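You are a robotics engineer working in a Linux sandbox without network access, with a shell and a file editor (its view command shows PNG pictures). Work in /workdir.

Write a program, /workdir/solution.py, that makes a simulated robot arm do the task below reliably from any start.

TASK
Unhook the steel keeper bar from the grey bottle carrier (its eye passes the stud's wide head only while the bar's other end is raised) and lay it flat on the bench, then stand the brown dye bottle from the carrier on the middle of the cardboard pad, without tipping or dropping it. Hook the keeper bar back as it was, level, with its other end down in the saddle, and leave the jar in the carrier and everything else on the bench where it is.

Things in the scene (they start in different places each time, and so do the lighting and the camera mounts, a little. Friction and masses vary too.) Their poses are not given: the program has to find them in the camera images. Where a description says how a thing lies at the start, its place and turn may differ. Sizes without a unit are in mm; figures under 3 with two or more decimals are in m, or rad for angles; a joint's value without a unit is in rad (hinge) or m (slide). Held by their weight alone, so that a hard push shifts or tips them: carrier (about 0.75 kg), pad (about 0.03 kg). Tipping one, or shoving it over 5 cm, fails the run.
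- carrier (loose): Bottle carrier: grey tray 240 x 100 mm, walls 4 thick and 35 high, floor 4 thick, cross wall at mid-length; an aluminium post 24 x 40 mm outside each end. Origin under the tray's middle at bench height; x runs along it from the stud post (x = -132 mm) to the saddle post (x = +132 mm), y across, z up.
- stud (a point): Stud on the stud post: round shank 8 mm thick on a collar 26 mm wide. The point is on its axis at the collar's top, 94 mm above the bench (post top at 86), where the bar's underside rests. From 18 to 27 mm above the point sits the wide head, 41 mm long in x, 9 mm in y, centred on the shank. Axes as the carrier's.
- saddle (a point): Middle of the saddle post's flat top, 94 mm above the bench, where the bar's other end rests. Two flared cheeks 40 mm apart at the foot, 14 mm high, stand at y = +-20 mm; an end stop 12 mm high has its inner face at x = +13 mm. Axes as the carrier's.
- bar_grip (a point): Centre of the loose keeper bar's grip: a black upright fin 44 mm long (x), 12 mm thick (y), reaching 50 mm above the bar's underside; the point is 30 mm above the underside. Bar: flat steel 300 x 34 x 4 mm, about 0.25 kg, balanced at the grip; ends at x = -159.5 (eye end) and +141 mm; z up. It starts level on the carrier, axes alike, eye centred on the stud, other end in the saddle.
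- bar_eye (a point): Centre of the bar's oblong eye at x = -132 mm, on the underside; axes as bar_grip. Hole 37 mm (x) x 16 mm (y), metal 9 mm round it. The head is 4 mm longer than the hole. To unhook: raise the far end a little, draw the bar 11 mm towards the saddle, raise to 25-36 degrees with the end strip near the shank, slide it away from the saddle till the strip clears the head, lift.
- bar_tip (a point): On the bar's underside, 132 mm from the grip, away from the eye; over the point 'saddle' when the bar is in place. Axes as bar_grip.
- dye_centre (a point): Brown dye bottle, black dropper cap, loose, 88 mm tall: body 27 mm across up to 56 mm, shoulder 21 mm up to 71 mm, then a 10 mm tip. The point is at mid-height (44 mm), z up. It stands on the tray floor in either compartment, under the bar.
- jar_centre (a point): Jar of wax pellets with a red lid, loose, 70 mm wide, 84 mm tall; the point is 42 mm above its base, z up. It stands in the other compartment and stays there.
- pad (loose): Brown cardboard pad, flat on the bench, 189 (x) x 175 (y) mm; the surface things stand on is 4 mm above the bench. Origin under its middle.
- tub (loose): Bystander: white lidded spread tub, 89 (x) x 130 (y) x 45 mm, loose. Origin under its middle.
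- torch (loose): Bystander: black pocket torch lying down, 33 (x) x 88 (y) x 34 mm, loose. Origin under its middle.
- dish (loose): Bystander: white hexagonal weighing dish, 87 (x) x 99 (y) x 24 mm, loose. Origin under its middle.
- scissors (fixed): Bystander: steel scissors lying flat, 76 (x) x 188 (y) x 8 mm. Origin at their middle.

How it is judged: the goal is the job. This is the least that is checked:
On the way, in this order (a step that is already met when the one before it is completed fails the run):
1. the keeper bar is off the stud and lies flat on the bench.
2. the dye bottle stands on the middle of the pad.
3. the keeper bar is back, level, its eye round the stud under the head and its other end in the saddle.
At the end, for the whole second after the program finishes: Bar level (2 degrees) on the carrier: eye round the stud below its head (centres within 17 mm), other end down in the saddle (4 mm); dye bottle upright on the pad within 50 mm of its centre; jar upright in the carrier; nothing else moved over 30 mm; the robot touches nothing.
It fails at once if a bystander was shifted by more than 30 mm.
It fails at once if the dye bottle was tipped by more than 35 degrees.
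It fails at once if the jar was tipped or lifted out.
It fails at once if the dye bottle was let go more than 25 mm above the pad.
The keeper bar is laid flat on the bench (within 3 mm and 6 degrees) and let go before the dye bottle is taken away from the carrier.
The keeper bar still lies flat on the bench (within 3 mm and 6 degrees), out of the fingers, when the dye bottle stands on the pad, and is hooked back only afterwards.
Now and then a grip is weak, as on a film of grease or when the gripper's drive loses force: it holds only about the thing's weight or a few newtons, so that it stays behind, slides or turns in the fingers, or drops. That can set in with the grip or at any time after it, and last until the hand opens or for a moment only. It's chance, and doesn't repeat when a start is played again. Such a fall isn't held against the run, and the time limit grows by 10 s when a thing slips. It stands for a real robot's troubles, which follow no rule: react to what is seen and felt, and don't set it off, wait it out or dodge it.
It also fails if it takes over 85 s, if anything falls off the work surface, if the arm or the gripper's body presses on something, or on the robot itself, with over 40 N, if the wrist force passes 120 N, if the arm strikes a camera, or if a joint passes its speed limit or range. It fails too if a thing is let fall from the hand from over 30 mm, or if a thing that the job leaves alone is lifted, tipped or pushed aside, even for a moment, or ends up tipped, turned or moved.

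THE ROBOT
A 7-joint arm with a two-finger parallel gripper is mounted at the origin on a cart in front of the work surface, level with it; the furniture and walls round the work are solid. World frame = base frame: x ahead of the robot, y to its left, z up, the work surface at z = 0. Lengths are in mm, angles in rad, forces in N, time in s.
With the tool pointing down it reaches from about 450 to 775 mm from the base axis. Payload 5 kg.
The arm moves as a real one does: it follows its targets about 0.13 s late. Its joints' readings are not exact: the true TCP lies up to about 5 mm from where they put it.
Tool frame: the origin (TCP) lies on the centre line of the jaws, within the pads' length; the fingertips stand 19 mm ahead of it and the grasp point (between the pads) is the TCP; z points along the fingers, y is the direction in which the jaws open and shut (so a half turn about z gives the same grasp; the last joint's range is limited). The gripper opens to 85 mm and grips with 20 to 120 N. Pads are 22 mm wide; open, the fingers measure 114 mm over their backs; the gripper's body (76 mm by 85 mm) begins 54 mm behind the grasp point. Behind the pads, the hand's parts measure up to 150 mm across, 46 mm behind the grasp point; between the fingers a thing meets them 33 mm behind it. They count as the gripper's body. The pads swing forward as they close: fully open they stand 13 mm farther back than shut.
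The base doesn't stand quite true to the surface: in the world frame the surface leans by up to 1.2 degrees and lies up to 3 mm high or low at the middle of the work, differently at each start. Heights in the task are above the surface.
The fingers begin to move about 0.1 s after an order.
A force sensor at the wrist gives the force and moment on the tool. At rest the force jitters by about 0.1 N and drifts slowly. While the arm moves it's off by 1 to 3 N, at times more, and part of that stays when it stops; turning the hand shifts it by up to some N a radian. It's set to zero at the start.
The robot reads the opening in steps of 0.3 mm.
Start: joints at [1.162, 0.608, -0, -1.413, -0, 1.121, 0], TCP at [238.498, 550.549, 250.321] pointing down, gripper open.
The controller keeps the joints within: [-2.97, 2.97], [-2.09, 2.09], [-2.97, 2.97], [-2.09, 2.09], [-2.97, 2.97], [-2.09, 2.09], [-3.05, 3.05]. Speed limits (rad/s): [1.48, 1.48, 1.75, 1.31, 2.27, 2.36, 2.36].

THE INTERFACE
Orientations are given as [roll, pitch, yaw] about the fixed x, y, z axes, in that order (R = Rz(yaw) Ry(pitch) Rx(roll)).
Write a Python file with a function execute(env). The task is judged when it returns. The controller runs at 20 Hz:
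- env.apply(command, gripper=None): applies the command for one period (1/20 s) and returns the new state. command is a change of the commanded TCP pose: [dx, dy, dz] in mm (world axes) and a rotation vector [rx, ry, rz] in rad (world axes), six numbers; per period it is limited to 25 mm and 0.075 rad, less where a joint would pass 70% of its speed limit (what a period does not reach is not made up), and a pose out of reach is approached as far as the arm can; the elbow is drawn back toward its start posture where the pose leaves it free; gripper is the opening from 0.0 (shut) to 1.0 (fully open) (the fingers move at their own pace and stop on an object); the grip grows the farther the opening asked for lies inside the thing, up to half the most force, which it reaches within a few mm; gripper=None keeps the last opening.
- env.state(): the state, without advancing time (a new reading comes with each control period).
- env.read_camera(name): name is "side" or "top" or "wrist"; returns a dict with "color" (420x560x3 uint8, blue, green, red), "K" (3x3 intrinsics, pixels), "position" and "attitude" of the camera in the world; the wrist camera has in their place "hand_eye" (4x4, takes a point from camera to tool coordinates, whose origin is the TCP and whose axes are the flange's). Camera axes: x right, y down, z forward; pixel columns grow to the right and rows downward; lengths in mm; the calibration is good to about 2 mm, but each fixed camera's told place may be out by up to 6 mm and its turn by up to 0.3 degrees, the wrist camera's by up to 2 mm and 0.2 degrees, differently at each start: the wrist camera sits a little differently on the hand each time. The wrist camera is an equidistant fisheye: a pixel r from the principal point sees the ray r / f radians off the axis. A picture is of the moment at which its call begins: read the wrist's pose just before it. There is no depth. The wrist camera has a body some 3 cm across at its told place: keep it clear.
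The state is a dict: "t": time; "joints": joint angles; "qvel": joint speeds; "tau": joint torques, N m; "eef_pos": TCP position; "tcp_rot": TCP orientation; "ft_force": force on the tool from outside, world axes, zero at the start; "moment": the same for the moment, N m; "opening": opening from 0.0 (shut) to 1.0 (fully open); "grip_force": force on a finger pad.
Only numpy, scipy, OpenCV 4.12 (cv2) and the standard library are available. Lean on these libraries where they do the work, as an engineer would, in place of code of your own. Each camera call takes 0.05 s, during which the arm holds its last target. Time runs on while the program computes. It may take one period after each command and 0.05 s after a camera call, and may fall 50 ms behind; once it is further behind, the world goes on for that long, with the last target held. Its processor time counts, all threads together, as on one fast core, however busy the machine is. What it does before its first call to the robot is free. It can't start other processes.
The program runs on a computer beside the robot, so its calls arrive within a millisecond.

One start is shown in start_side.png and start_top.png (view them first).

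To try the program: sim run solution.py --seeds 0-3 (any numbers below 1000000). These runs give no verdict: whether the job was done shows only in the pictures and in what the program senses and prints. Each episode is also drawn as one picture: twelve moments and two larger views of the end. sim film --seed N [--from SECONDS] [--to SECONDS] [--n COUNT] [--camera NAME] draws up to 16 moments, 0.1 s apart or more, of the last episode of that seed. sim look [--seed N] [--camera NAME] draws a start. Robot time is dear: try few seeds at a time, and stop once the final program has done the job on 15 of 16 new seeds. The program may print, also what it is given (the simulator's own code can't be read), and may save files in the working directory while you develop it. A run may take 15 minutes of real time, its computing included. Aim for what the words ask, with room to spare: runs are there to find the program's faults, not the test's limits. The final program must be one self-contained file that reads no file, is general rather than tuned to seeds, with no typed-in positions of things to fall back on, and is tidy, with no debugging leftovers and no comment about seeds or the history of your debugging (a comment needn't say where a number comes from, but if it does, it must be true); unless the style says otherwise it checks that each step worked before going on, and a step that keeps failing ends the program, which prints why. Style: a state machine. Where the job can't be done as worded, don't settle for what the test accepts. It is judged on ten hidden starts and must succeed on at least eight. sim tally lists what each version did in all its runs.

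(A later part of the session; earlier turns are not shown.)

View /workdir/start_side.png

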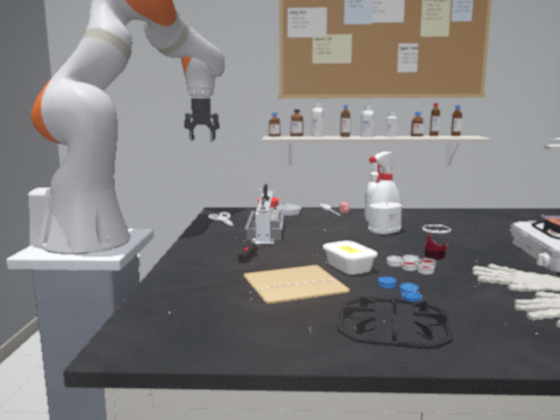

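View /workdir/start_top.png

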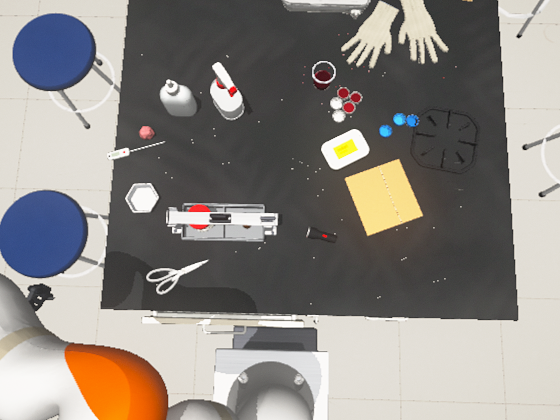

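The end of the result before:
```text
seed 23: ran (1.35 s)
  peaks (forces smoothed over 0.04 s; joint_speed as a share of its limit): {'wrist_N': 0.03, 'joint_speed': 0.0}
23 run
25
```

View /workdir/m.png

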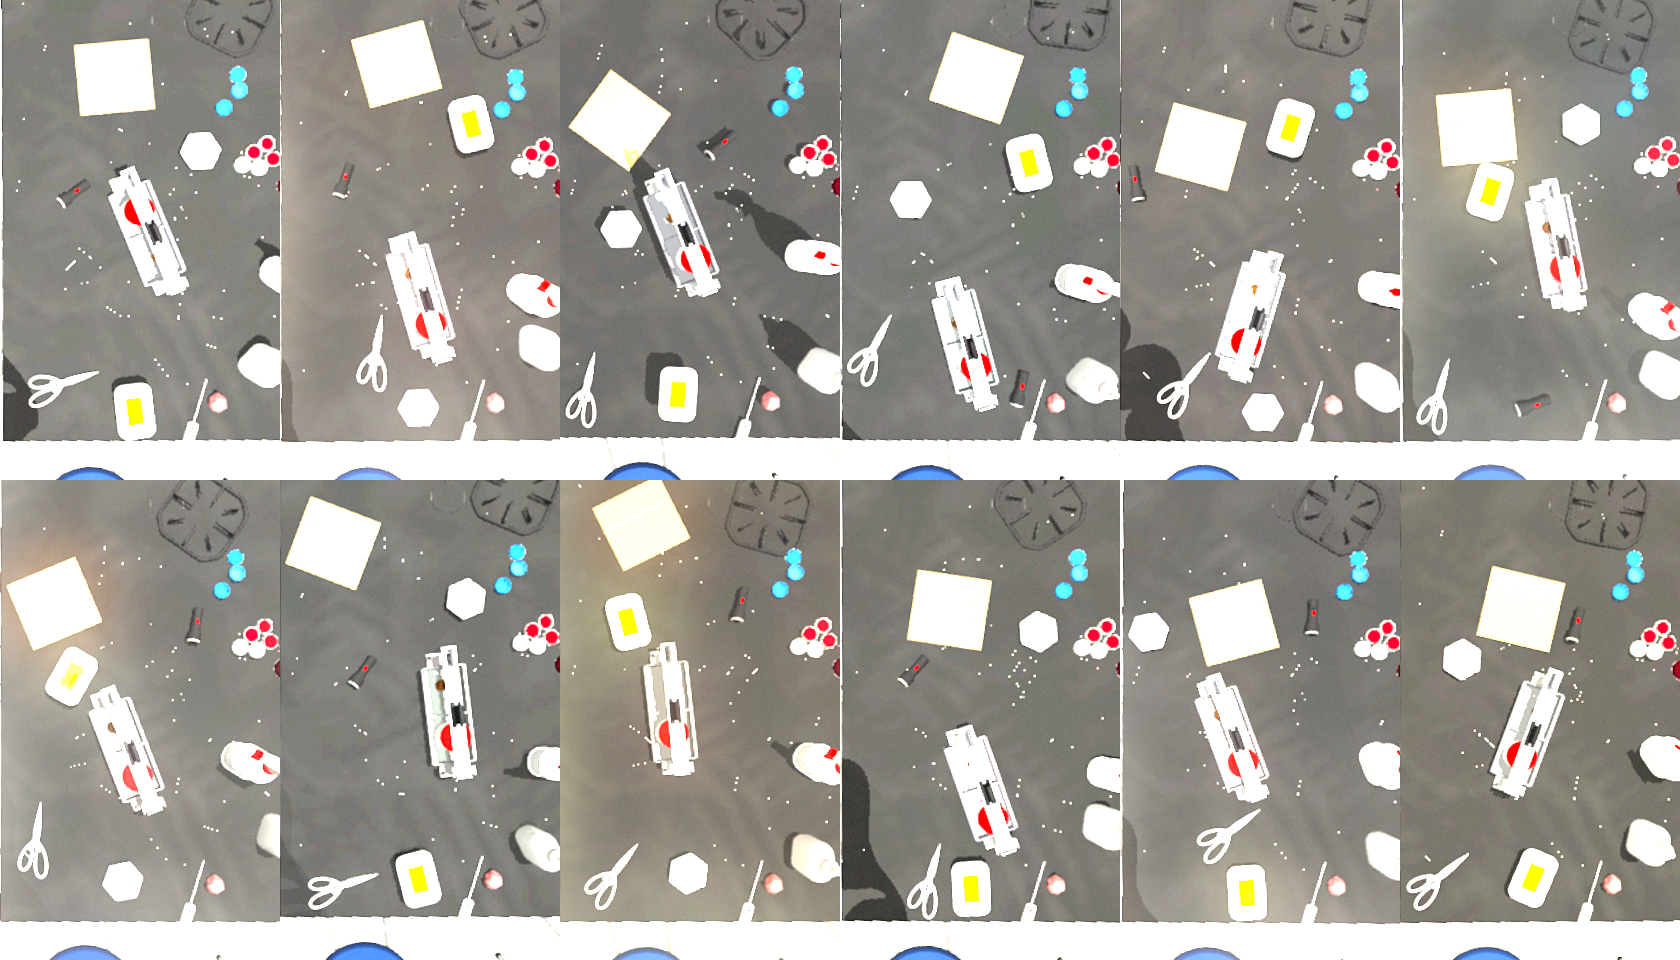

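```bash
cd /workdir; cat > solution.py <<'E'
"""Unhook the keeper bar, move the dye bottle to the pad, hook the bar back.

The top camera gives rough places and a map of the free bench. The wrist camera
gives exact poses, by fitting edge models of the things, and watches what the
hand holds. Poses are 4x4 matrices in mm; small pose changes are six-vectors
(x, y, z in mm, then a rotation vector in degrees) in the thing's own frame.
"""
from collections import Counter
from functools import cached_property

import cv2
import numpy as np
from numpy.linalg import inv, norm
from scipy import ndimage
from scipy.spatial.transform import Rotation as Rot, Slerp

cv2.setNumThreads(1)


# ------------------------------------------------------------------ geometry

def pose(p=(0, 0, 0), roll=0, pitch=0, yaw=0):
    T = np.eye(4)
    T[:3, :3] = Rot.from_euler('xyz', (roll, pitch, yaw), degrees=True).as_matrix()
    T[:3, 3] = p
    return T


def angles(T):
    return Rot.from_matrix(T[:3, :3]).as_euler('xyz', degrees=True)


def offset(v):
    T = np.eye(4)
    T[:3, :3] = cv2.Rodrigues(np.radians(v[3:]))[0]
    T[:3, 3] = v[:3]
    return T


def difference(A, B):
    D = inv(A) @ B
    return np.r_[D[:3, 3], Rot.from_matrix(D[:3, :3]).as_rotvec(degrees=True)]


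def transform(T, P):
    return np.asarray(P, float) @ T[:3, :3].T + T[:3, 3]


def raised(T, height):
    return pose((0, 0, height)) @ T


def wrap(degrees):
    return (degrees + 180) % 360 - 180


def grid(*axes):
    return np.stack(np.meshgrid(*axes, indexing='ij'), -1).reshape(-1, len(axes)).astype(float)


def span(half, step):
    return np.arange(-half, half + step / 2, step)


def blocked(eye, P, boxes):
    """Which points are hidden from the eye by boxes (x0, x1, y0, y1, z0, z1)."""
    t = (np.reshape(boxes, (-1, 1, 3, 2)) - eye[:, None]) / (P - eye + 1e-9)[..., None]
    enter, leave = t.min(-1).max(-1), t.max(-1).min(-1)
    return ((enter < leave) & (enter < 0.995) & (leave > 0)).any(0)


# -------------------------------------------------------------------- vision

def sample(image, uv):
    rows = uv.reshape(-1, uv.shape[-2], 2).astype(np.float32)
    out = cv2.remap(image, rows, None, cv2.INTER_LINEAR, borderMode=cv2.BORDER_REPLICATE)
    return out.reshape(uv.shape[:-1] + image.shape[2:])


class View:
    """One picture with its camera model; tcp and gap are given for the wrist camera."""

    def __init__(self, shot, tcp=None, gap=None):
        self.color, self.K, self.tcp, self.gap = shot['color'], shot['K'], tcp, gap
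        if tcp is None:
            self.pose = pose(shot['position'], *np.degrees(shot['attitude']))
        else:
            self.pose = tcp @ shot['hand_eye']
        self.eye = self.pose[:3, 3]
        self.from_world = inv(self.pose)
        self.grey = self.color[..., 1].astype(np.float32)

    @cached_property
    def slope(self):
        smooth = cv2.GaussianBlur(np.log(self.grey + 10), (0, 0), 1.3)
        return np.dstack([cv2.Sobel(smooth, -1, 1, 0), cv2.Sobel(smooth, -1, 0, 1)]) / 8

    def project(self, P):
        q = transform(self.from_world, P)
        if self.tcp is None:
            scale = 1 / q[..., 2]
        else:
            r = np.hypot(q[..., 0], q[..., 1]) + 1e-9
            scale = np.arctan2(r, q[..., 2]) / r
        return q[..., :2] * scale[..., None] * np.diag(self.K)[:2] + self.K[:2, 2]

    def sees(self, P):
        """Which points are in the picture and not behind the hand."""
        uv = self.project(P)
        ok = ((uv > 3) & (uv < np.array(self.grey.shape[::-1]) - 4)).all(-1)
        if self.tcp is not None:
            h = self.gap / 2 - 1.5
            hand = [(-13, 13, h, h + 19, -25, 21), (-13, 13, -h - 19, -h, -25, 21),
                    (-22, 22, h - 2, 80, -70, -10), (-22, 22, -80, 2 - h, -70, -10),
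                    (-39, 39, -80, 80, -120, -74)]
            to_tool = inv(self.tcp)
            ok &= ~blocked(transform(to_tool, self.eye), transform(to_tool, P), hand)
        return ok


class Plan:
    """A view redrawn on a square of a level plane, x along the rows and y along the columns."""
    CELL = 3.0

    def __init__(self, view, centre, half, height):
        self.axis = span(half, self.CELL)
        self.centre = np.array(centre[:2], float)
        self.points = grid(self.centre[0] + self.axis, self.centre[1] + self.axis, height)
        self.color = sample(view.color, view.project(self.points).reshape(len(self.axis), -1, 2))

    def place(self, cell):
        return self.centre + self.axis[0] + self.CELL * np.asarray(cell)

    def cell(self, xy):
        return (xy - self.centre - self.axis[0]) / self.CELL


def outline(box, contrast, step, sides='xXyY', hole=False):
    """Edge points round a box: x, y, bottom, top, outward normal, contrast.

    Contrast is +1 if the box is brighter than what is beside it, -1 if darker, 0 if either.
    """
    x0, x1, y0, y1, z0, z1 = box
    rows = []
    for side in sides:
        at = {'x': x0, 'X': x1, 'y': y0, 'Y': y1}[side]
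        out = (1 if side.isupper() else -1) * (-1 if hole else 1)
        lo, hi = (y0, y1) if side in 'xX' else (x0, x1)
        for s in np.linspace(lo + 2, hi - 2, max(3, int((hi - lo) / step))):
            rows.append((at, s, z0, z1, out, 0, contrast) if side in 'xX' else (s, at, z0, z1, 0, out, contrast))
    return np.array(rows, float)


class Model:
    """Edges of a thing, and the boxes with which it hides edges."""

    def __init__(self, outlines, solids):
        self.rows, self.solids = np.vstack(outlines), solids

    def contour(self, eye):
        """Points on the silhouette, with outward normals, tangents and contrasts."""
        r = self.rows
        facing = ((eye[:2] - r[:, :2]) * r[:, 4:6]).sum(1) > 0
        P = np.c_[r[:, :2], np.where(facing, r[:, 2], r[:, 3])]
        N = np.c_[r[:, 4:6], np.zeros(len(r))]
        ok = ~blocked(eye, P + N + (0, 0, 0.1), self.solids)
        return P[ok], N[ok], np.cross(N[ok], (0, 0, 1)), r[ok, 6]

    def edges(self, view, T, cover=()):
        """Visible edge points, their pixels, image normals and contrasts; cover lists (model, pose)."""
        P, N, along, contrast = self.contour(transform(inv(T), view.eye))
        W = transform(T, P)
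        ok = view.sees(W)
        for model, U in cover:
            ok &= ~blocked(transform(inv(U), view.eye), transform(inv(U), W), model.solids)
        P, uv = P[ok], view.project(W[ok])
        n = (view.project(transform(T, P + along[ok])) - uv)[:, ::-1] * (1, -1)
        n /= norm(n, axis=1, keepdims=True) + 1e-9
        n *= np.sign(((view.project(transform(T, P + N[ok])) - uv) * n).sum(1))[:, None]
        return P, uv, n, contrast[ok]


def match(view, uv, n, contrast, reach):
    """Distance along each normal to the likeliest image edge, and whether there is one."""
    s = span(reach + 2, 0.5)
    line = uv[:, None] + s[:, None] * n[:, None]
    aside = (n[:, ::-1] * (1, -1))[:, None]
    v = sum(sample(view.grey, line + k * aside) for k in (-1, 0, 1)) / 3
    inner, outer, s = v[:, :-4] + v[:, 1:-3], v[:, 3:-1] + v[:, 4:], s[2:-2]
    drop = np.where(contrast[:, None] == 0, np.abs(inner - outer), (inner - outer) * contrast[:, None])
    mid, strength = drop[:, 1:-1], (drop / (inner + outer + 40))[:, 1:-1]
    peak = (mid >= drop[:, :-2]) & (mid > drop[:, 2:]) & (strength > 0.035)
    merit = peak * np.minimum(strength, 0.15) * np.exp(-(s[1:-1] / reach) ** 2)
    i, k = np.arange(len(uv)), merit.argmax(1) + 1
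    a, b, c = drop[i, k - 1], drop[i, k], drop[i, k + 1]
    found = merit.max(1) > 0
    return s[k] + found * 0.25 * (a - c) / np.minimum(a - 2 * b + c, -1e-6), found


def fit(model, views, T, sigma, reaches=(5, 3, 2, 2), cover=(), prior=None):
    """Robust edge fit from T; sigma says how far each coordinate is expected to lie from the prior.

    Returns the pose and a quality: the share of edge points met, taken for the
    upright and the lying edges of the pictures apart, whichever is lower.
    """
    prior = T if prior is None else prior
    sigma, x = np.asarray(sigma, float), difference(prior, T)

    def gaps(x):
        U = prior @ offset(x)
        return np.concatenate([(view.project(transform(U, P)) * n).sum(1) - d for view, P, n, d in pairs])

    for reach in reaches:
        pairs, found, upright = [], [], []
        for view in views:
            P, uv, n, contrast = model.edges(view, prior @ offset(x), cover)
            if len(P):
                d, ok = match(view, uv, n, contrast, reach)
                pairs.append((view, P, n, (uv * n).sum(1) + d))
                found.append(ok)
                upright.append(np.abs(n[:, 0]) > np.abs(n[:, 1]))
        if not pairs:
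            return T, 0.0
        found, upright, gap = np.concatenate(found), np.concatenate(upright), gaps(x)
        J = np.column_stack([(gaps(x + 0.01 * e) - gap) / 0.01 for e in np.eye(6)])
        dx = np.zeros(6)
        for _ in range(5):
            w = found / np.hypot(1, (gap + J @ dx) * 4 / reach)
            dx = np.linalg.lstsq(np.vstack([J * w[:, None], np.diag(1 / sigma)]), -np.r_[gap * w, x / sigma])[0]
        x = x + dx
    met = found & (np.abs(gaps(x)) < 1.2)
    return prior @ offset(x), min(met[m].sum() / max(m.sum(), 8) for m in (upright, ~upright))


def search(model, views, T, shifts, cover=()):
    """The shift of T that lays the model on the strongest image edges."""
    R = Rot.from_rotvec(shifts[:, 3:], degrees=True).as_matrix()
    score = np.zeros(len(shifts))
    for view in views:
        P, _, n, contrast = (a[::2] for a in model.edges(view, T, cover))
        if len(P):
            W = transform(T, P @ R.transpose(0, 2, 1) + shifts[:, None, :3])
            drop = -(sample(view.slope, view.project(W)) * n).sum(-1)
            score += np.clip(np.where(contrast == 0, np.abs(drop), drop * contrast), -0.03, 0.09).sum(1)
    return T @ offset(shifts[score.argmax()])


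# ---------------------------------------------------------------- the things
# Bar frame: on the underside below the grip. Carrier frame: as in the task.

STRIP, PLATE, FIN = (-159.5, 141, -17, 17, 0, 4), (-30, 30, -13, 13, 4, 7.5), (-22, 22, -6, 6, 4, 50)
BAR = Model([outline(STRIP, 1, 7, 'yY'), outline(STRIP, 1, 2, 'x'),
             outline((-150.5, -113.5, -8, 8, 0, 4), 1, 4, 'yY', hole=True),
             outline(PLATE, -1, 2, 'xX'), outline(PLATE, -1, 4, 'yY')],
            [(-113.5, 141, -17, 17, 0, 4), (-159.5, -113, 8, 17, 0, 4), (-159.5, -113, -17, -8, 0, 4),
             (-159.5, -150.5, -17, 17, 0, 4), PLATE, FIN])

HEAD, STUD_POST, SADDLE_POST = (-152.5, -111.5, -4.5, 4.5, 113, 120), (-144, -120, -20, 20, 0, 86), (120, 149, -26, 26, 0, 108)
CARRIER = Model([outline((-118, 118, -54, 54, 32, 35), 1, 6, 'yY'), outline((-120, 120, -48, 48, 35, 35), 1, 3, 'xX'),
                 outline(HEAD, 0, 2), outline((-144, -120, -20, 20, 86, 86), 1, 3, 'yY')],
                [HEAD, STUD_POST, SADDLE_POST])

SEAT = pose((0, 0, 94))            # the hooked bar in the carrier frame
STUD = pose((-132, 0, 94))
EYE = pose((-132, 0, 0))           # in the bar frame
LOADED_CARRIER = Model([CARRIER.rows, BAR.rows + (0, 0, 94, 94, 0, 0, 0)],
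                       CARRIER.solids[:2] + list(np.add(BAR.solids, (0, 0, 0, 0, 94, 94))))

# The eye's way off the stud, midway between what it could touch: x, z from the stud, and the bar's slope.
UNHOOKING = np.array([(0, 0.5, 0), (0, 3, 1.5), (0, 5.5, 6), (5, 7.5, 8), (8.6, 10.5, 11), (8.9, 15.5, 20),
                      (8.7, 18.3, 26), (8.2, 20, 31), (7.3, 21, 35), (-1, 21.2, 35), (-9, 21.2, 35),
                      (-13, 25, 35), (-14, 38, 35), (-14, 52, 35)], float)


def hook_clearance(states):
    """Least gap in the side view between bar and stud or saddle, for rows of (x, z, slope)."""
    def corners(boxes):
        return np.array([complex(x, z) for x0, x1, z0, z1 in boxes for x in (x0, x1) for z in (z0, z1)])

    def gap(points, boxes):
        x0, x1, z0, z1 = np.transpose(boxes)
        x, z = points.real[..., None], points.imag[..., None]
        dx, dz = np.maximum(x0 - x, x - x1), np.maximum(z0 - z, z - z1)
        return (np.hypot(dx.clip(0), dz.clip(0)) + np.maximum(dx, dz).clip(max=0)).min((-1, -2))

    fixed = [(-4, 4, -8, 22), (-20.5, 20.5, 18, 27), (-13, 13, -94, 0), (252, 281, -94, 0), (277, 281, 0, 12)]
    moving = [(-27.5, -18.5, 0, 4), (18.5, 273, 0, 4)]
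    eye, turn = (states[:, 0] + 1j * states[:, 1])[:, None], np.exp(1j * np.radians(states[:, 2]))[:, None]
    return np.minimum(gap(eye + turn * corners(moving), fixed), gap((corners(fixed) - eye) / turn, moving))


def spot_bar(plan, yaws):
    """Centre and heading of the best match for two bright arms with a black patch between them."""
    light = np.log(np.clip(plan.color[..., 1], 25, 190).astype(np.float32))
    middle, best = (len(light) - 1) / 2, (-np.inf, None, None)
    for yaw in yaws:
        M = cv2.getRotationMatrix2D((middle, middle), yaw, 1)
        turned = cv2.warpAffine(light, M, light.shape, flags=cv2.INTER_LINEAR | cv2.WARP_INVERSE_MAP,
                                borderValue=float(np.median(light[::8, ::8])))
        arm = cv2.blur(turned, (9, 27))
        ridge = 1.5 * arm - 0.25 * (np.roll(arm, 11, 1) + np.roll(arm, -11, 1))
        score = np.minimum(np.roll(ridge, 25, 0), np.roll(ridge, -25, 0)) - cv2.blur(turned, (7, 17))
        _, top, _, at = cv2.minMaxLoc(score)
        if top > best[0]:
            best = (top, plan.place((M @ (*at, 1))[::-1]), yaw)
    return best[1:]


def spot_carrier(view):
    """Rough pose of the carrier, with the bar on it, from the top camera."""
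    xy, yaw = spot_bar(Plan(view, (600, 0), 450, 100), np.arange(0, 180, 4))
    T = pose((*xy, 0), yaw=yaw)
    patch = grid(span(14, 2), span(6, 2), 108)
    ends = [sample(view.grey, view.project(transform(T, patch + (x, 0, 0)))).mean() for x in (-128, 128)]
    if ends[0] > ends[1]:          # the eye with the stud in it is the darker end
        T = T @ pose(yaw=180)
    T = search(LOADED_CARRIER, [view], T, grid(span(9, 3), span(9, 3), 0, 0, 0, span(4, 2)))
    return fit(LOADED_CARRIER, [view], T, (10, 10, 0.1, 0.01, 0.01, 5), (3, 2, 2))


def spot_pad(plan):
    """Pose of the pad from its colour, or None."""
    mask = cv2.inRange(cv2.cvtColor(plan.color, cv2.COLOR_BGR2HSV), (10, 60, 110), (33, 215, 255))
    mask = cv2.morphologyEx(mask, cv2.MORPH_CLOSE, np.ones((3, 3), np.uint8))
    mask = cv2.morphologyEx(mask, cv2.MORPH_OPEN, np.ones((5, 5), np.uint8))
    for contour in sorted(cv2.findContours(mask, cv2.RETR_EXTERNAL, cv2.CHAIN_APPROX_SIMPLE)[0],
                          key=cv2.contourArea, reverse=True):
        xy, size, yaw = cv2.minAreaRect(plan.place(contour[:, 0, ::-1]).astype(np.float32))
        if abs(max(size) - 189) < 25 and abs(min(size) - 175) < 25:
            return pose((*xy, 0), yaw=yaw + 90 * (size[1] > size[0]))
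    return None


def free_room(plan):
    """Distance from each cell to the nearest thing on the dark bench."""
    grey = plan.color.max(2).astype(np.float32)
    bare = (np.abs(grey / np.median(grey[grey < 110]) - 1) < 0.3).astype(np.float32)
    ratio = grey * cv2.blur(bare, (41, 41)) / (cv2.blur(grey * bare, (41, 41)) + 1e-3)

    def distance(mask, least_area):
        labels, _ = ndimage.label(mask, np.ones((3, 3)))
        large = np.bincount(labels.ravel()) * plan.CELL ** 2 >= least_area
        return ndimage.distance_transform_edt(~(mask & large[labels])) * plan.CELL

    blue, green, red = cv2.split(plan.color.astype(np.float32))
    bright = distance((ratio > 1.5) | (grey > 140), 300)
    button = distance(red > 1.6 * np.maximum(blue, green) + 10, 25) - 30    # the torch shows by its red button
    dark = distance(cv2.blur(ratio, (3, 3)) < 0.8, 300) + 10                # may be only a shadow
    return np.minimum.reduce([bright, button, dark]).astype(np.float32)


def choose_lay_spot(plan, room, carrier, map_error):
    """A reachable place for the bar with room round it, near the carrier: (x, y, yaw) or None."""
    heading = angles(carrier)[2]
    x, y, turn = grid(np.arange(330, 720, 10), span(450, 15), span(80, 8)).T
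    at = np.c_[x, y]
    along = np.c_[np.cos(np.radians(heading + turn)), np.sin(np.radians(heading + turn))]

    def line(stations):
        return at[:, None] + np.asarray(stations)[:, None] * along[:, None]

    def least_room(points):
        return ndimage.map_coordinates(room, np.moveaxis(plan.cell(points - map_error), -1, 0), order=0).min(1)

    def from_carrier(points):
        q = (points - carrier[:2, 3]) @ carrier[:2, :2]
        return np.hypot((np.abs(q[..., 0]) - 125).clip(0), q[..., 1]).min(1)

    bar, hand = line(np.linspace(-150, 132, 15)), line((-45, 0, 45))
    margin = np.minimum.reduce([least_room(bar) - 19, from_carrier(bar) - 75,
                                least_room(hand) - 35, from_carrier(hand) - 105])
    wrist = norm(at + 73 * along, axis=1)
    twist = wrap(np.degrees(np.arctan2(y, x)) - heading - turn - 180)
    usable = (margin > 12) & (wrist > 440) & (wrist < 730) & (norm(at, axis=1) > 420) & (np.abs(twist) < 150)
    merit = np.minimum(margin, 40) - 0.05 * norm(at - carrier[:2, 3], axis=1) - 0.08 * np.abs(turn)
    best = np.where(usable, merit, -np.inf).argmax()
    return (x[best], y[best], heading + turn[best]) if usable[best] else None


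# ------------------------------------------------------------------- the arm

PERIOD = 0.05
STROKE = 85.0
FAST, SLOW, THREADING = (280, 70), (90, 30), (45, 24)      # mm/s, degrees/s


class Arm:
    def __init__(self, env):
        self.env = env
        self.state = env.state()
        self.target = self.tcp

    @property
    def tcp(self):
        return pose(self.state['eef_pos'], *np.degrees(self.state['tcp_rot']))

    @property
    def gap(self):
        return self.state['opening'] * STROKE

    @property
    def force(self):
        return np.asarray(self.state['ft_force'])

    def step(self, T, gap=None):
        turn = Rot.from_matrix(T[:3, :3] @ self.target[:3, :3].T).as_rotvec()
        self.state = self.env.apply(np.r_[T[:3, 3] - self.target[:3, 3], turn], None if gap is None else gap / STROKE)
        self.target = T

    def wait(self, periods, watch=None):
        for _ in range(periods):
            self.step(self.target)
            if watch:
                watch()

    def settle(self, watch=None):
        """Wait until the arm is at rest."""
        self.wait(3, watch)
        for _ in range(10):
            if np.abs(self.state['qvel']).max() < 0.012:
                break
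            self.wait(1, watch)

    def halt(self):
        """Stop where the arm is now instead of running on to its target."""
        there = self.tcp
        for _ in range(4):
            rest = difference(self.target, there)
            self.step(self.target @ offset(rest / max(1, norm(rest[:3]) / 14, norm(rest[3:]) / 3.5)))
        self.settle()

    def follow(self, poses, speed, watch=None, frame=np.eye(4), ramp=6):
        """Lead a frame fixed to the tool through the poses, with rounded corners."""
        poses = np.array([self.target @ frame, *poses])
        legs = np.array([difference(a, b) for a, b in zip(poses, poses[1:])])
        durations = np.maximum(norm(legs[:, :3], axis=1) / speed[0], norm(legs[:, 3:], axis=1) / speed[1])
        knots = np.r_[0, np.cumsum(durations + 1e-4)]
        times = np.linspace(0, knots[-1], int(knots[-1] / PERIOD) + 2)
        places = np.column_stack([np.interp(times, knots, c) for c in poses[:, :3, 3].T])
        turns = Slerp(knots, Rot.from_matrix(poses[:, :3, :3]))(times).as_matrix()
        for i in range(1, len(times) + ramp - 1):
            window = np.clip(np.arange(i - ramp + 1, i + 1), 0, len(times) - 1)
            T = np.eye(4)
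            T[:3, :3] = Rot.from_matrix(turns[window]).mean().as_matrix()
            T[:3, 3] = places[window].mean(0)
            self.step(T @ inv(frame))
            if watch:
                watch()

    def go(self, poses, speed=FAST, watch=None, frame=np.eye(4)):
        """Move through free space and make up what the controller's limits took off."""
        for _ in range(3):
            self.follow(poses, speed, watch, frame)
            self.settle(watch)
            miss = difference(self.target, self.tcp)
            if norm(miss[:3]) < 0.7 and norm(miss[3:]) < 0.15:
                return
            self.target, poses = self.tcp, poses[-1:]

    def touch_down(self, travel, watch=None):
        """Lower slowly until the load meets its support; False if nothing was felt."""
        start, rest = self.target, self.force[2]
        for depth in np.arange(0.6, travel + 2, 0.6):
            self.step(raised(start, -min(depth, travel)))
            if self.force[2] - rest > 4:
                self.halt()
                return True
            if watch:
                watch()
        return False

    def set_gap(self, gap):
        self.step(self.target, gap)

    def work_fingers(self, gap):
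        """Open or close, and wait until the fingers have stopped."""
        self.set_gap(gap)
        self.wait(3)
        for _ in range(30):
            before = self.gap
            self.wait(2)
            if abs(self.gap - before) < 0.4:
                break

    def look(self):
        self.state = self.env.state()
        tcp, gap = self.tcp, self.gap
        return View(self.env.read_camera('wrist'), tcp, gap)


# ------------------------------------------------------------------- the job

def hand(p, lean=0):
    """Tool pose in a thing's frame: jaws across it, camera on its -x side, body leaning to +x."""
    return pose(p, pitch=lean) @ pose(roll=180, yaw=180)


BAR_GRIP = hand((0, 0, 32), 15)    # the lean keeps the eye in the wrist camera's picture
BAR_VIEWS = hand((-25, 0, 160), 4), hand((25, 0, 105), 15)
BAR_GAP = 44
CARRY_HEIGHT = 146                 # clears the stud's head
WEAK_GRIP = 12                     # N
ANYWHERE = (15, 15, 15, 1.0, 1.5, 5)
ON_BENCH = (8, 8, 0.3, 0.05, 0.05, 3)
IN_FINGERS = (6, 0.5, 6, 0.3, 5, 0.2)
TRIES = 5


class Abort(Exception):
    """The job cannot go on."""


class Upset(Exception):
    """Something went wrong with the load during a move."""


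class Job:
    """State machine: every state is a method that returns the next state."""

    def __init__(self, env):
        self.env, self.arm = env, Arm(env)
        self.failures = Counter()
        self.bottle_placed = False

    def run(self):
        state = self.survey
        while state:
            self.say(state.__name__)
            state = state()

    def say(self, text):
        print(f"{self.arm.state['t']:5.1f} s  {text}")

    def retry(self, state, why):
        self.say(why)
        self.failures[why] += 1
        if self.failures[why] >= TRIES:
            raise Abort(why)
        return state

    def height(self, p):
        return transform(inv(self.carrier), p)[2]

    def on_bench(self, x, y, yaw):
        """Pose flat on the bench, whose plane is the carrier's underside."""
        local = transform(inv(self.carrier), (x, y, 0))
        return self.carrier @ pose((*local[:2], 0), yaw=yaw - angles(self.carrier)[2])

    def above(self, T, height):
        """T, raised if need be so that it is at least this high over the bench."""
        return raised(T, max(0, height - self.height(T[:3, 3])))

    def views(self, poses, height):
        """Travel at a safe height to the tool poses and take a picture at each."""
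        here, first = self.arm.target, poses[0]
        route = [first]
        if norm(first[:2, 3] - here[:2, 3]) > 60:
            route = [self.above(here, height), self.above(first, height), first]
        views = []
        for T in poses:
            self.arm.go([T] if views else route)
            views.append(self.arm.look())
        return views

    # -- finding things

    def survey(self):
        top = View(self.env.read_camera('top'))
        self.carrier, quality = spot_carrier(top)
        self.plan = Plan(top, (560, 0), 660, 0)
        self.pad = spot_pad(self.plan)
        if quality < 0.3 or self.pad is None:
            return self.retry(self.survey, 'the top camera does not show the carrier and the pad')
        self.room = free_room(self.plan)
        self.rough_carrier = self.carrier
        return self.approach

    def approach(self):
        """Swing over the carrier, turning the hand the way that keeps the last joint in range."""
        self.arm.set_gap(BAR_GAP)
        ends = np.array([self.arm.target, self.carrier @ SEAT @ BAR_VIEWS[0]])
        bearing = np.degrees(np.arctan2(ends[:, 1, 3], ends[:, 0, 3]))
        twist = wrap(np.array([angles(T)[2] for T in ends]) - bearing)
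        self.arm.go([pose(ends[:, :3, 3].mean(0), roll=180, yaw=(bearing + twist).mean()), ends[1]], (280, 82))
        return self.measure_carrier

    def measure_carrier(self):
        first = self.arm.look()
        T = search(LOADED_CARRIER, [first], self.carrier, grid(span(20, 2.5), span(20, 2.5), 0, 0, 0, span(2, 2)))
        T, _ = fit(LOADED_CARRIER, [first], T, ANYWHERE, (7, 5, 3))
        views = [first] + self.views([T @ SEAT @ BAR_VIEWS[1]], 0)
        T, quality = fit(LOADED_CARRIER, views, T, ANYWHERE, prior=pose(T[:3, 3], yaw=angles(T)[2]))
        self.say(f'DBG carrier {T[:3,3].round(1)} {angles(T).round(2)} q {quality:.2f} {difference(self.carrier,T).round(1)}')
        if quality < 0.45:
            return self.retry(self.survey if self.arm.tcp[2, 3] > 1e9 else self.approach, 'the carrier is not recognised from close by')
        self.carrier, self.bar = T, T @ SEAT
        map_error = (T - self.rough_carrier)[:2, 3]
        spot = choose_lay_spot(self.plan, self.room, T, map_error)
        if spot is None:
            raise Abort('there is no free place on the bench for the bar')
        self.lay_spot = self.on_bench(*spot)
        self.pad = self.on_bench(*(self.pad[:2, 3] + map_error), angles(self.pad)[2])
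        return self.grasp_bar

    def update_carrier(self, views, bar):
        """Follow the carrier if it has been nudged; False if it is not recognised."""
        cover = [(BAR, bar)]
        T, quality = fit(CARRIER, views, self.carrier, ON_BENCH, cover=cover)
        if quality < 0.55:
            T = search(CARRIER, views, self.carrier, grid(span(20, 2), span(20, 2), 0, 0, 0, span(6, 2)), cover)
            T, quality = fit(CARRIER, views, T, ON_BENCH, cover=cover)
        self.say(f'DBG upd carrier {difference(self.carrier,T).round(2)} q {quality:.2f}')
        if quality > 0.4:
            self.carrier = T
        return quality > 0.4

    # -- the bar

    def eye_state(self, bar):
        """The eye against the stud: (x, z, slope) and (y, roll, yaw)."""
        E = inv(self.carrier @ STUD) @ bar @ EYE
        roll, pitch, yaw = angles(E)
        return np.array([E[0, 3], E[2, 3], -pitch]), np.array([E[1, 3], roll, yaw])

    def bar_pose(self, state, aside=(0, 0, 0)):
        (x, z, slope), (y, roll, yaw) = state, aside
        return self.carrier @ STUD @ pose((x, y, z), roll, -slope, yaw) @ inv(EYE)

    def at_stud(self, bar):
        (x, z, _), (y, _, _) = self.eye_state(bar)
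        return abs(x) < 30 and abs(y) < 12 and -10 < z < 48

    def is_hooked(self, bar):
        (x, z, slope), (y, roll, _) = self.eye_state(bar)
        tip = transform(inv(self.carrier @ SEAT) @ bar, (132, 0, 0))
        return abs(x) < 8 and abs(y) < 6 and abs(z) < 4 and abs(slope) < 1.5 and abs(tip[1]) < 5 and abs(tip[2]) < 4

    def is_flat(self, bar):
        T = inv(self.carrier) @ bar
        return abs(T[2, 3]) < 7 and np.abs(angles(T)[:2]).max() < 3

    def hook_route(self, outward):
        """Bar poses that join the unhooking way with the least rubbing and follow it out or in."""
        state, aside = self.eye_state(self.bar)
        scores = []
        for point in UNHOOKING:
            length = norm((point - state) * (1, 1, 0.6))
            rubbing = np.exp(-hook_clearance(np.linspace(state, point, 30))).mean()
            scores.append(length * (0.1 + rubbing))
        if abs(aside[2]) > 1.5:        # lift the far end over the cheeks before swinging it into line
            scores[:2] = np.inf, np.inf
        k = int(np.argmin(scores))
        rest = UNHOOKING[k:] if outward else UNHOOKING[k::-1]
        return [self.bar_pose(rest[0], aside)] + [self.bar_pose(point) for point in rest]

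    def grasp_bar(self):
        arm, grip = self.arm, self.bar @ BAR_GRIP
        arm.set_gap(BAR_GAP)
        arm.go([grip @ pose((0, 0, -45)), grip], (130, 40))
        arm.work_fingers(0)
        view = arm.look()
        held, _ = fit(BAR, [view], self.bar, (0.5, 3, 0.3, 1, 0.1, 2), (7, 4, 2, 2), [(CARRIER, self.carrier)])
        seen, quality = fit(BAR, [view], held, IN_FINGERS, (2, 2), [(CARRIER, self.carrier)])
        self.say(f'DBG grasp gap {arm.gap:.1f} f {arm.state["grip_force"]:.1f} {difference(self.bar,held).round(2)} {difference(held,seen).round(2)} q {quality:.2f} F {arm.force.round(1)}')
        if abs(arm.gap - 12) > 4 or quality < 0.4 or arm.state['grip_force'] < WEAK_GRIP:
            return self.retry(self.release_bar, 'no firm grip on the bar')
        self.bar, self.hold, self.seen = held, inv(view.tcp) @ held, inv(view.tcp) @ seen
        self.slips, self.looked = 0, arm.state['t']
        return self.move_bar

    def check_hold(self):
        """Measure the bar in the fingers; raises Upset if it has shifted or gone."""
        view, cover = self.arm.look(), [(CARRIER, self.carrier)]
        self.looked = self.arm.state['t']
        before = view.tcp @ self.seen
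        now, quality = fit(BAR, [view], before, IN_FINGERS, (4, 2, 2), cover)
        if quality < 0.55:
            now = search(BAR, [view], before, grid(span(12, 2), 0, span(15, 3) - 9, 0, span(21, 3), 0), cover)
            now, quality = fit(BAR, [view], now, IN_FINGERS, cover=cover)
        shift = difference(before, now)
        self.say(f'DBG hold {shift.round(1)} q {quality:.2f} eye {np.concatenate(self.eye_state(view.tcp @ self.hold)).round(1)} F {self.arm.force.round(1)} g {self.arm.state["grip_force"]:.0f}')
        if quality < 0.35:
            raise Upset('the bar is lost from sight')
        if norm(shift[:3]) > 2 or norm(difference(before @ EYE, now @ EYE)[:3]) > 2.5:
            self.hold, self.seen = self.hold @ offset(shift), self.seen @ offset(shift)
            raise Upset('the bar shifted in the fingers')

    def feel_bar(self):
        if self.arm.gap < 7:
            raise Upset('the bar dropped')
        self.bar = self.arm.tcp @ self.hold
        if self.slips < 2 and self.arm.state['grip_force'] < WEAK_GRIP:
            self.slips = 2
            raise Upset('the grip went weak')

    def carry_bar(self, destination):
        """Carry the bar over everything to a pose above the destination."""
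        route = [destination]
        if norm(destination[:2, 3] - self.bar[:2, 3]) > 25 or abs(difference(destination, self.bar)[5]) > 8:
            level = pose(self.bar[:3, 3], yaw=angles(self.bar)[2])
            route = [self.above(level, CARRY_HEIGHT + 10), self.above(destination, CARRY_HEIGHT + 10), destination]
            if self.height(self.bar[:3, 3]) < CARRY_HEIGHT:
                route.insert(0, self.above(self.bar, CARRY_HEIGHT))
        self.arm.go(route, (220, 50), self.feel_bar, self.hold)

    def thread(self, outward):
        """Lead the eye off or onto the stud, watching the grip and the force."""
        arm, rest = self.arm, self.arm.force

        def watch():
            self.feel_bar()
            if norm(arm.force - rest) > 12:
                raise Upset('the bar caught on the carrier')
            if arm.state['t'] - self.looked > 0.28:
                self.check_hold()

        arm.follow(self.hook_route(outward), THREADING, watch, self.hold, ramp=3)
        arm.settle(watch)

    def move_bar(self):
        """Choose the next move; with a failing grip, make for the nearest support."""
        self.bar = self.arm.tcp @ self.hold
        at_stud = self.at_stud(self.bar)
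        if self.slips >= 2:
            (x, z, _), _ = self.eye_state(self.bar)
            to_carrier = at_stud and z < 30
        else:
            to_carrier = self.bottle_placed
        if at_stud:
            return self.hook if to_carrier else self.unhook
        return self.bring_to_stud if to_carrier else self.lay_bar

    def unhook(self):
        self.thread(outward=True)
        return self.move_bar

    def lay_bar(self):
        self.carry_bar(raised(self.lay_spot, 22))
        self.check_hold()
        self.arm.go([raised(self.lay_spot, 5)], SLOW, self.feel_bar, self.hold)
        felt=self.arm.touch_down(11, self.feel_bar)
        self.bar = self.arm.tcp @ self.hold
        self.say(f'DBG touch {felt} {difference(self.lay_spot,self.bar).round(1)} {self.arm.force.round(1)}')
        return self.release_bar

    def bring_to_stud(self):
        self.carry_bar(self.bar_pose(UNHOOKING[-1] + (0, 6, 0)))
        self.check_hold()
        if not self.update_carrier([self.arm.look()], self.bar):
            return self.retry(self.move_bar, 'the stud is not recognised')
        self.arm.go([self.bar_pose(UNHOOKING[-1])], SLOW, self.feel_bar, self.hold)
        return self.hook

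    def hook(self):
        self.thread(outward=False)
        return self.release_bar

    def release_bar(self):
        self.arm.work_fingers(BAR_GAP)
        self.arm.follow([self.arm.target @ pose((0, 0, -45))], (160, 40), ramp=3)
        return self.inspect_bar

    def inspect_bar(self):
        level = pose(self.bar[:3, 3], yaw=angles(self.bar)[2])
        views = self.views([level @ T for T in BAR_VIEWS], 180)
        bar, quality = fit(BAR, views, self.bar, (10, 10, 10, 3, 5, 5), (7, 5, 3, 2, 2), [(CARRIER, self.carrier)])
        self.say(f'DBG inspect {difference(self.bar,bar).round(2)} q {quality:.2f} {np.concatenate(self.eye_state(bar)).round(1)}')
        self.bar = bar
        if self.bottle_placed:
            if self.is_hooked(bar):
                return None
        elif self.is_flat(bar):
            return self.find_bottle
        return self.grasp_bar

    def find_bottle(self):
        for p in ((-60,0,190),(60,0,190),(60,0,140),(100,0,140)):
            v=self.views([self.carrier@hand(p)],190)
            self.update_carrier(v,self.bar)
        self.bottle_placed=True
        return self.inspect_bar


def execute(env):
    try:
        Job(env).run()
    except Abort as why:
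        print(f'Stopped: {why}')
E
cat > t4.py <<'E'
from solution import *
import glob,pickle,time
w=np.vstack([np.linspace(a,b,20) for a,b in zip(UNHOOKING,UNHOOKING[1:])]); print(hook_clearance(w).reshape(-1,20).min(1).round(1))
ims=[]
for f in sorted(glob.glob('d/p0_*')):
    t=time.time(); top=View(pickle.load(open(f,'rb'))['top']); C,q=spot_carrier(top); t1=time.time()
    pl=Plan(top,(560,0),660,0); pad=spot_pad(pl); room=free_room(pl); t2=time.time(); s=choose_lay_spot(pl,room,C,np.zeros(2)); t3=time.time()
    print(C[:2,3].round(),angles(C)[2].round(1),round(q,2),None if pad is None else pad[:2,3].round(),s and np.round(s),np.round([t1-t,t2-t1,t3-t2],2))
    im=np.clip(pl.color*1.6,0,255).astype(np.uint8); im[(room<=0),0]=255; im[(room<=0),1]//=2
    def poly(T,b,c): cv2.polylines(im,[pl.cell(transform(T,[(b[0],b[2],0),(b[1],b[2],0),(b[1],b[3],0),(b[0],b[3],0)])[:,:2])[:,::-1].round().astype(np.int32)],True,c)
    poly(C,(-150,150,-54,54),(0,255,255)); poly(pad,(-94,94,-87,87),(0,0,255))
    if s: poly(pose((s[0],s[1],0),yaw=s[2]),STRIP,(0,255,0))
    ims.append(im[100:350,20:420])
cv2.imwrite('m.png',np.vstack([np.hstack(ims[i:i+4]) for i in range(0,24,4)]))
E
python3 t4.py
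```

View /workdir/m.png

```text
[0.5 4.1 4.6 4.3 4.4 3.8 3.7 3.7 3.9 4.1 4.8 7.9 8.7]
[610. -19.] 67.5 0.84 [ 535. -408.] [510. 120.  68.] [0.14 0.1  0.25]
[594. 136.] 73.9 0.82 [ 540. -441.] [700. -30.  74.] [0.15 0.1  0.24]
[545. -14.] 68.3 0.77 [ 398. -300.] [410. 225.  92.] [0.12 0.07 0.14]
[555. 247.] 75.0 0.71 [ 589. -406.] [680. 135.  75.] [0.15 0.1  0.22]
[568. 182.] 106.8 0.86 [ 450. -234.] [440. 105. 107.] [0.16 0.1  0.2 ]
[633.  13.] 78.9 0.79 [ 441. -282.] [510. 165.  79.] [0.1  0.07 0.21]
[558.  70.] 69.0 0.9 [ 385. -292.] [690.   0.  69.] [0.15 0.1  0.22]
[663. -14.] 83.1 0.8 [ 382. -443.] [530. 105.  83.] [0.12 0.06 0.16]
[520. -23.] 83.7 0.84 [ 452. -493.] [670. -45.  84.] [0.15 0.1  0.23]
[593. 165.] 70.6 0.93 [ 522. -276.] [420. 120.  71.] [0.16 0.09 0.14]
[522.  42.] 69.8 0.8 [ 534. -244.] [690.  45.  70.] [0.11 0.08 0.23]
[564.  33.] 110.7 0.84 [ 551. -278.] [710.  60. 111.] [0.15 0.1  0.22]
[596. 161.] 70.6 0.91 [ 566. -430.] [700.  15.  71.] [0.1  0.07 0.17]
[501. 178.] 91.3 0.79 [ 390. -367.] [650. 225.  91.] [0.13 0.07 0.14]
[547.  66.] 71.4 0.89 [ 412. -339.] [690.  15.  71.] [0.11 0.07 0.14]
[592.  69.] 96.9 0.83 [ 401. -404.] [420. 120.  65.] [0.1  0.06 0.17]
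[596.  38.] 72.0 0.81 [ 599. -341.] [460. 150.  88.] [0.11 0.07 0.14]
[955. 136.] -166.9 0.1 [ 583. -321.] [ 640.  210. -175.] [0.11 0.06 0.15]
[532. -18.] 71.0 0.91 [ 436. -465.] [680. -45.  71.] [0.1  0.06 0.14]
[576. 181.] 79.8 0.9 [ 540. -424.] [710.  75.  88.] [0.12 0.09 0.21]
[613.  43.] 84.4 0.86 [ 578. -292.] [440.  30.  60.] [0.15 0.1  0.15]
[567. 112.] 77.3 0.75 [ 488. -246.] [700.  30.  77.] [0.1  0.08 0.21]
[600.  58.] 103.2 0.79 [ 473. -394.] [710. 240. 127.] [0.16 0.1  0.22]
[574. 127.] 102.6 0.81 [ 504. -466.] [420.  90.  87.] [0.15 0.06 0.14]
```

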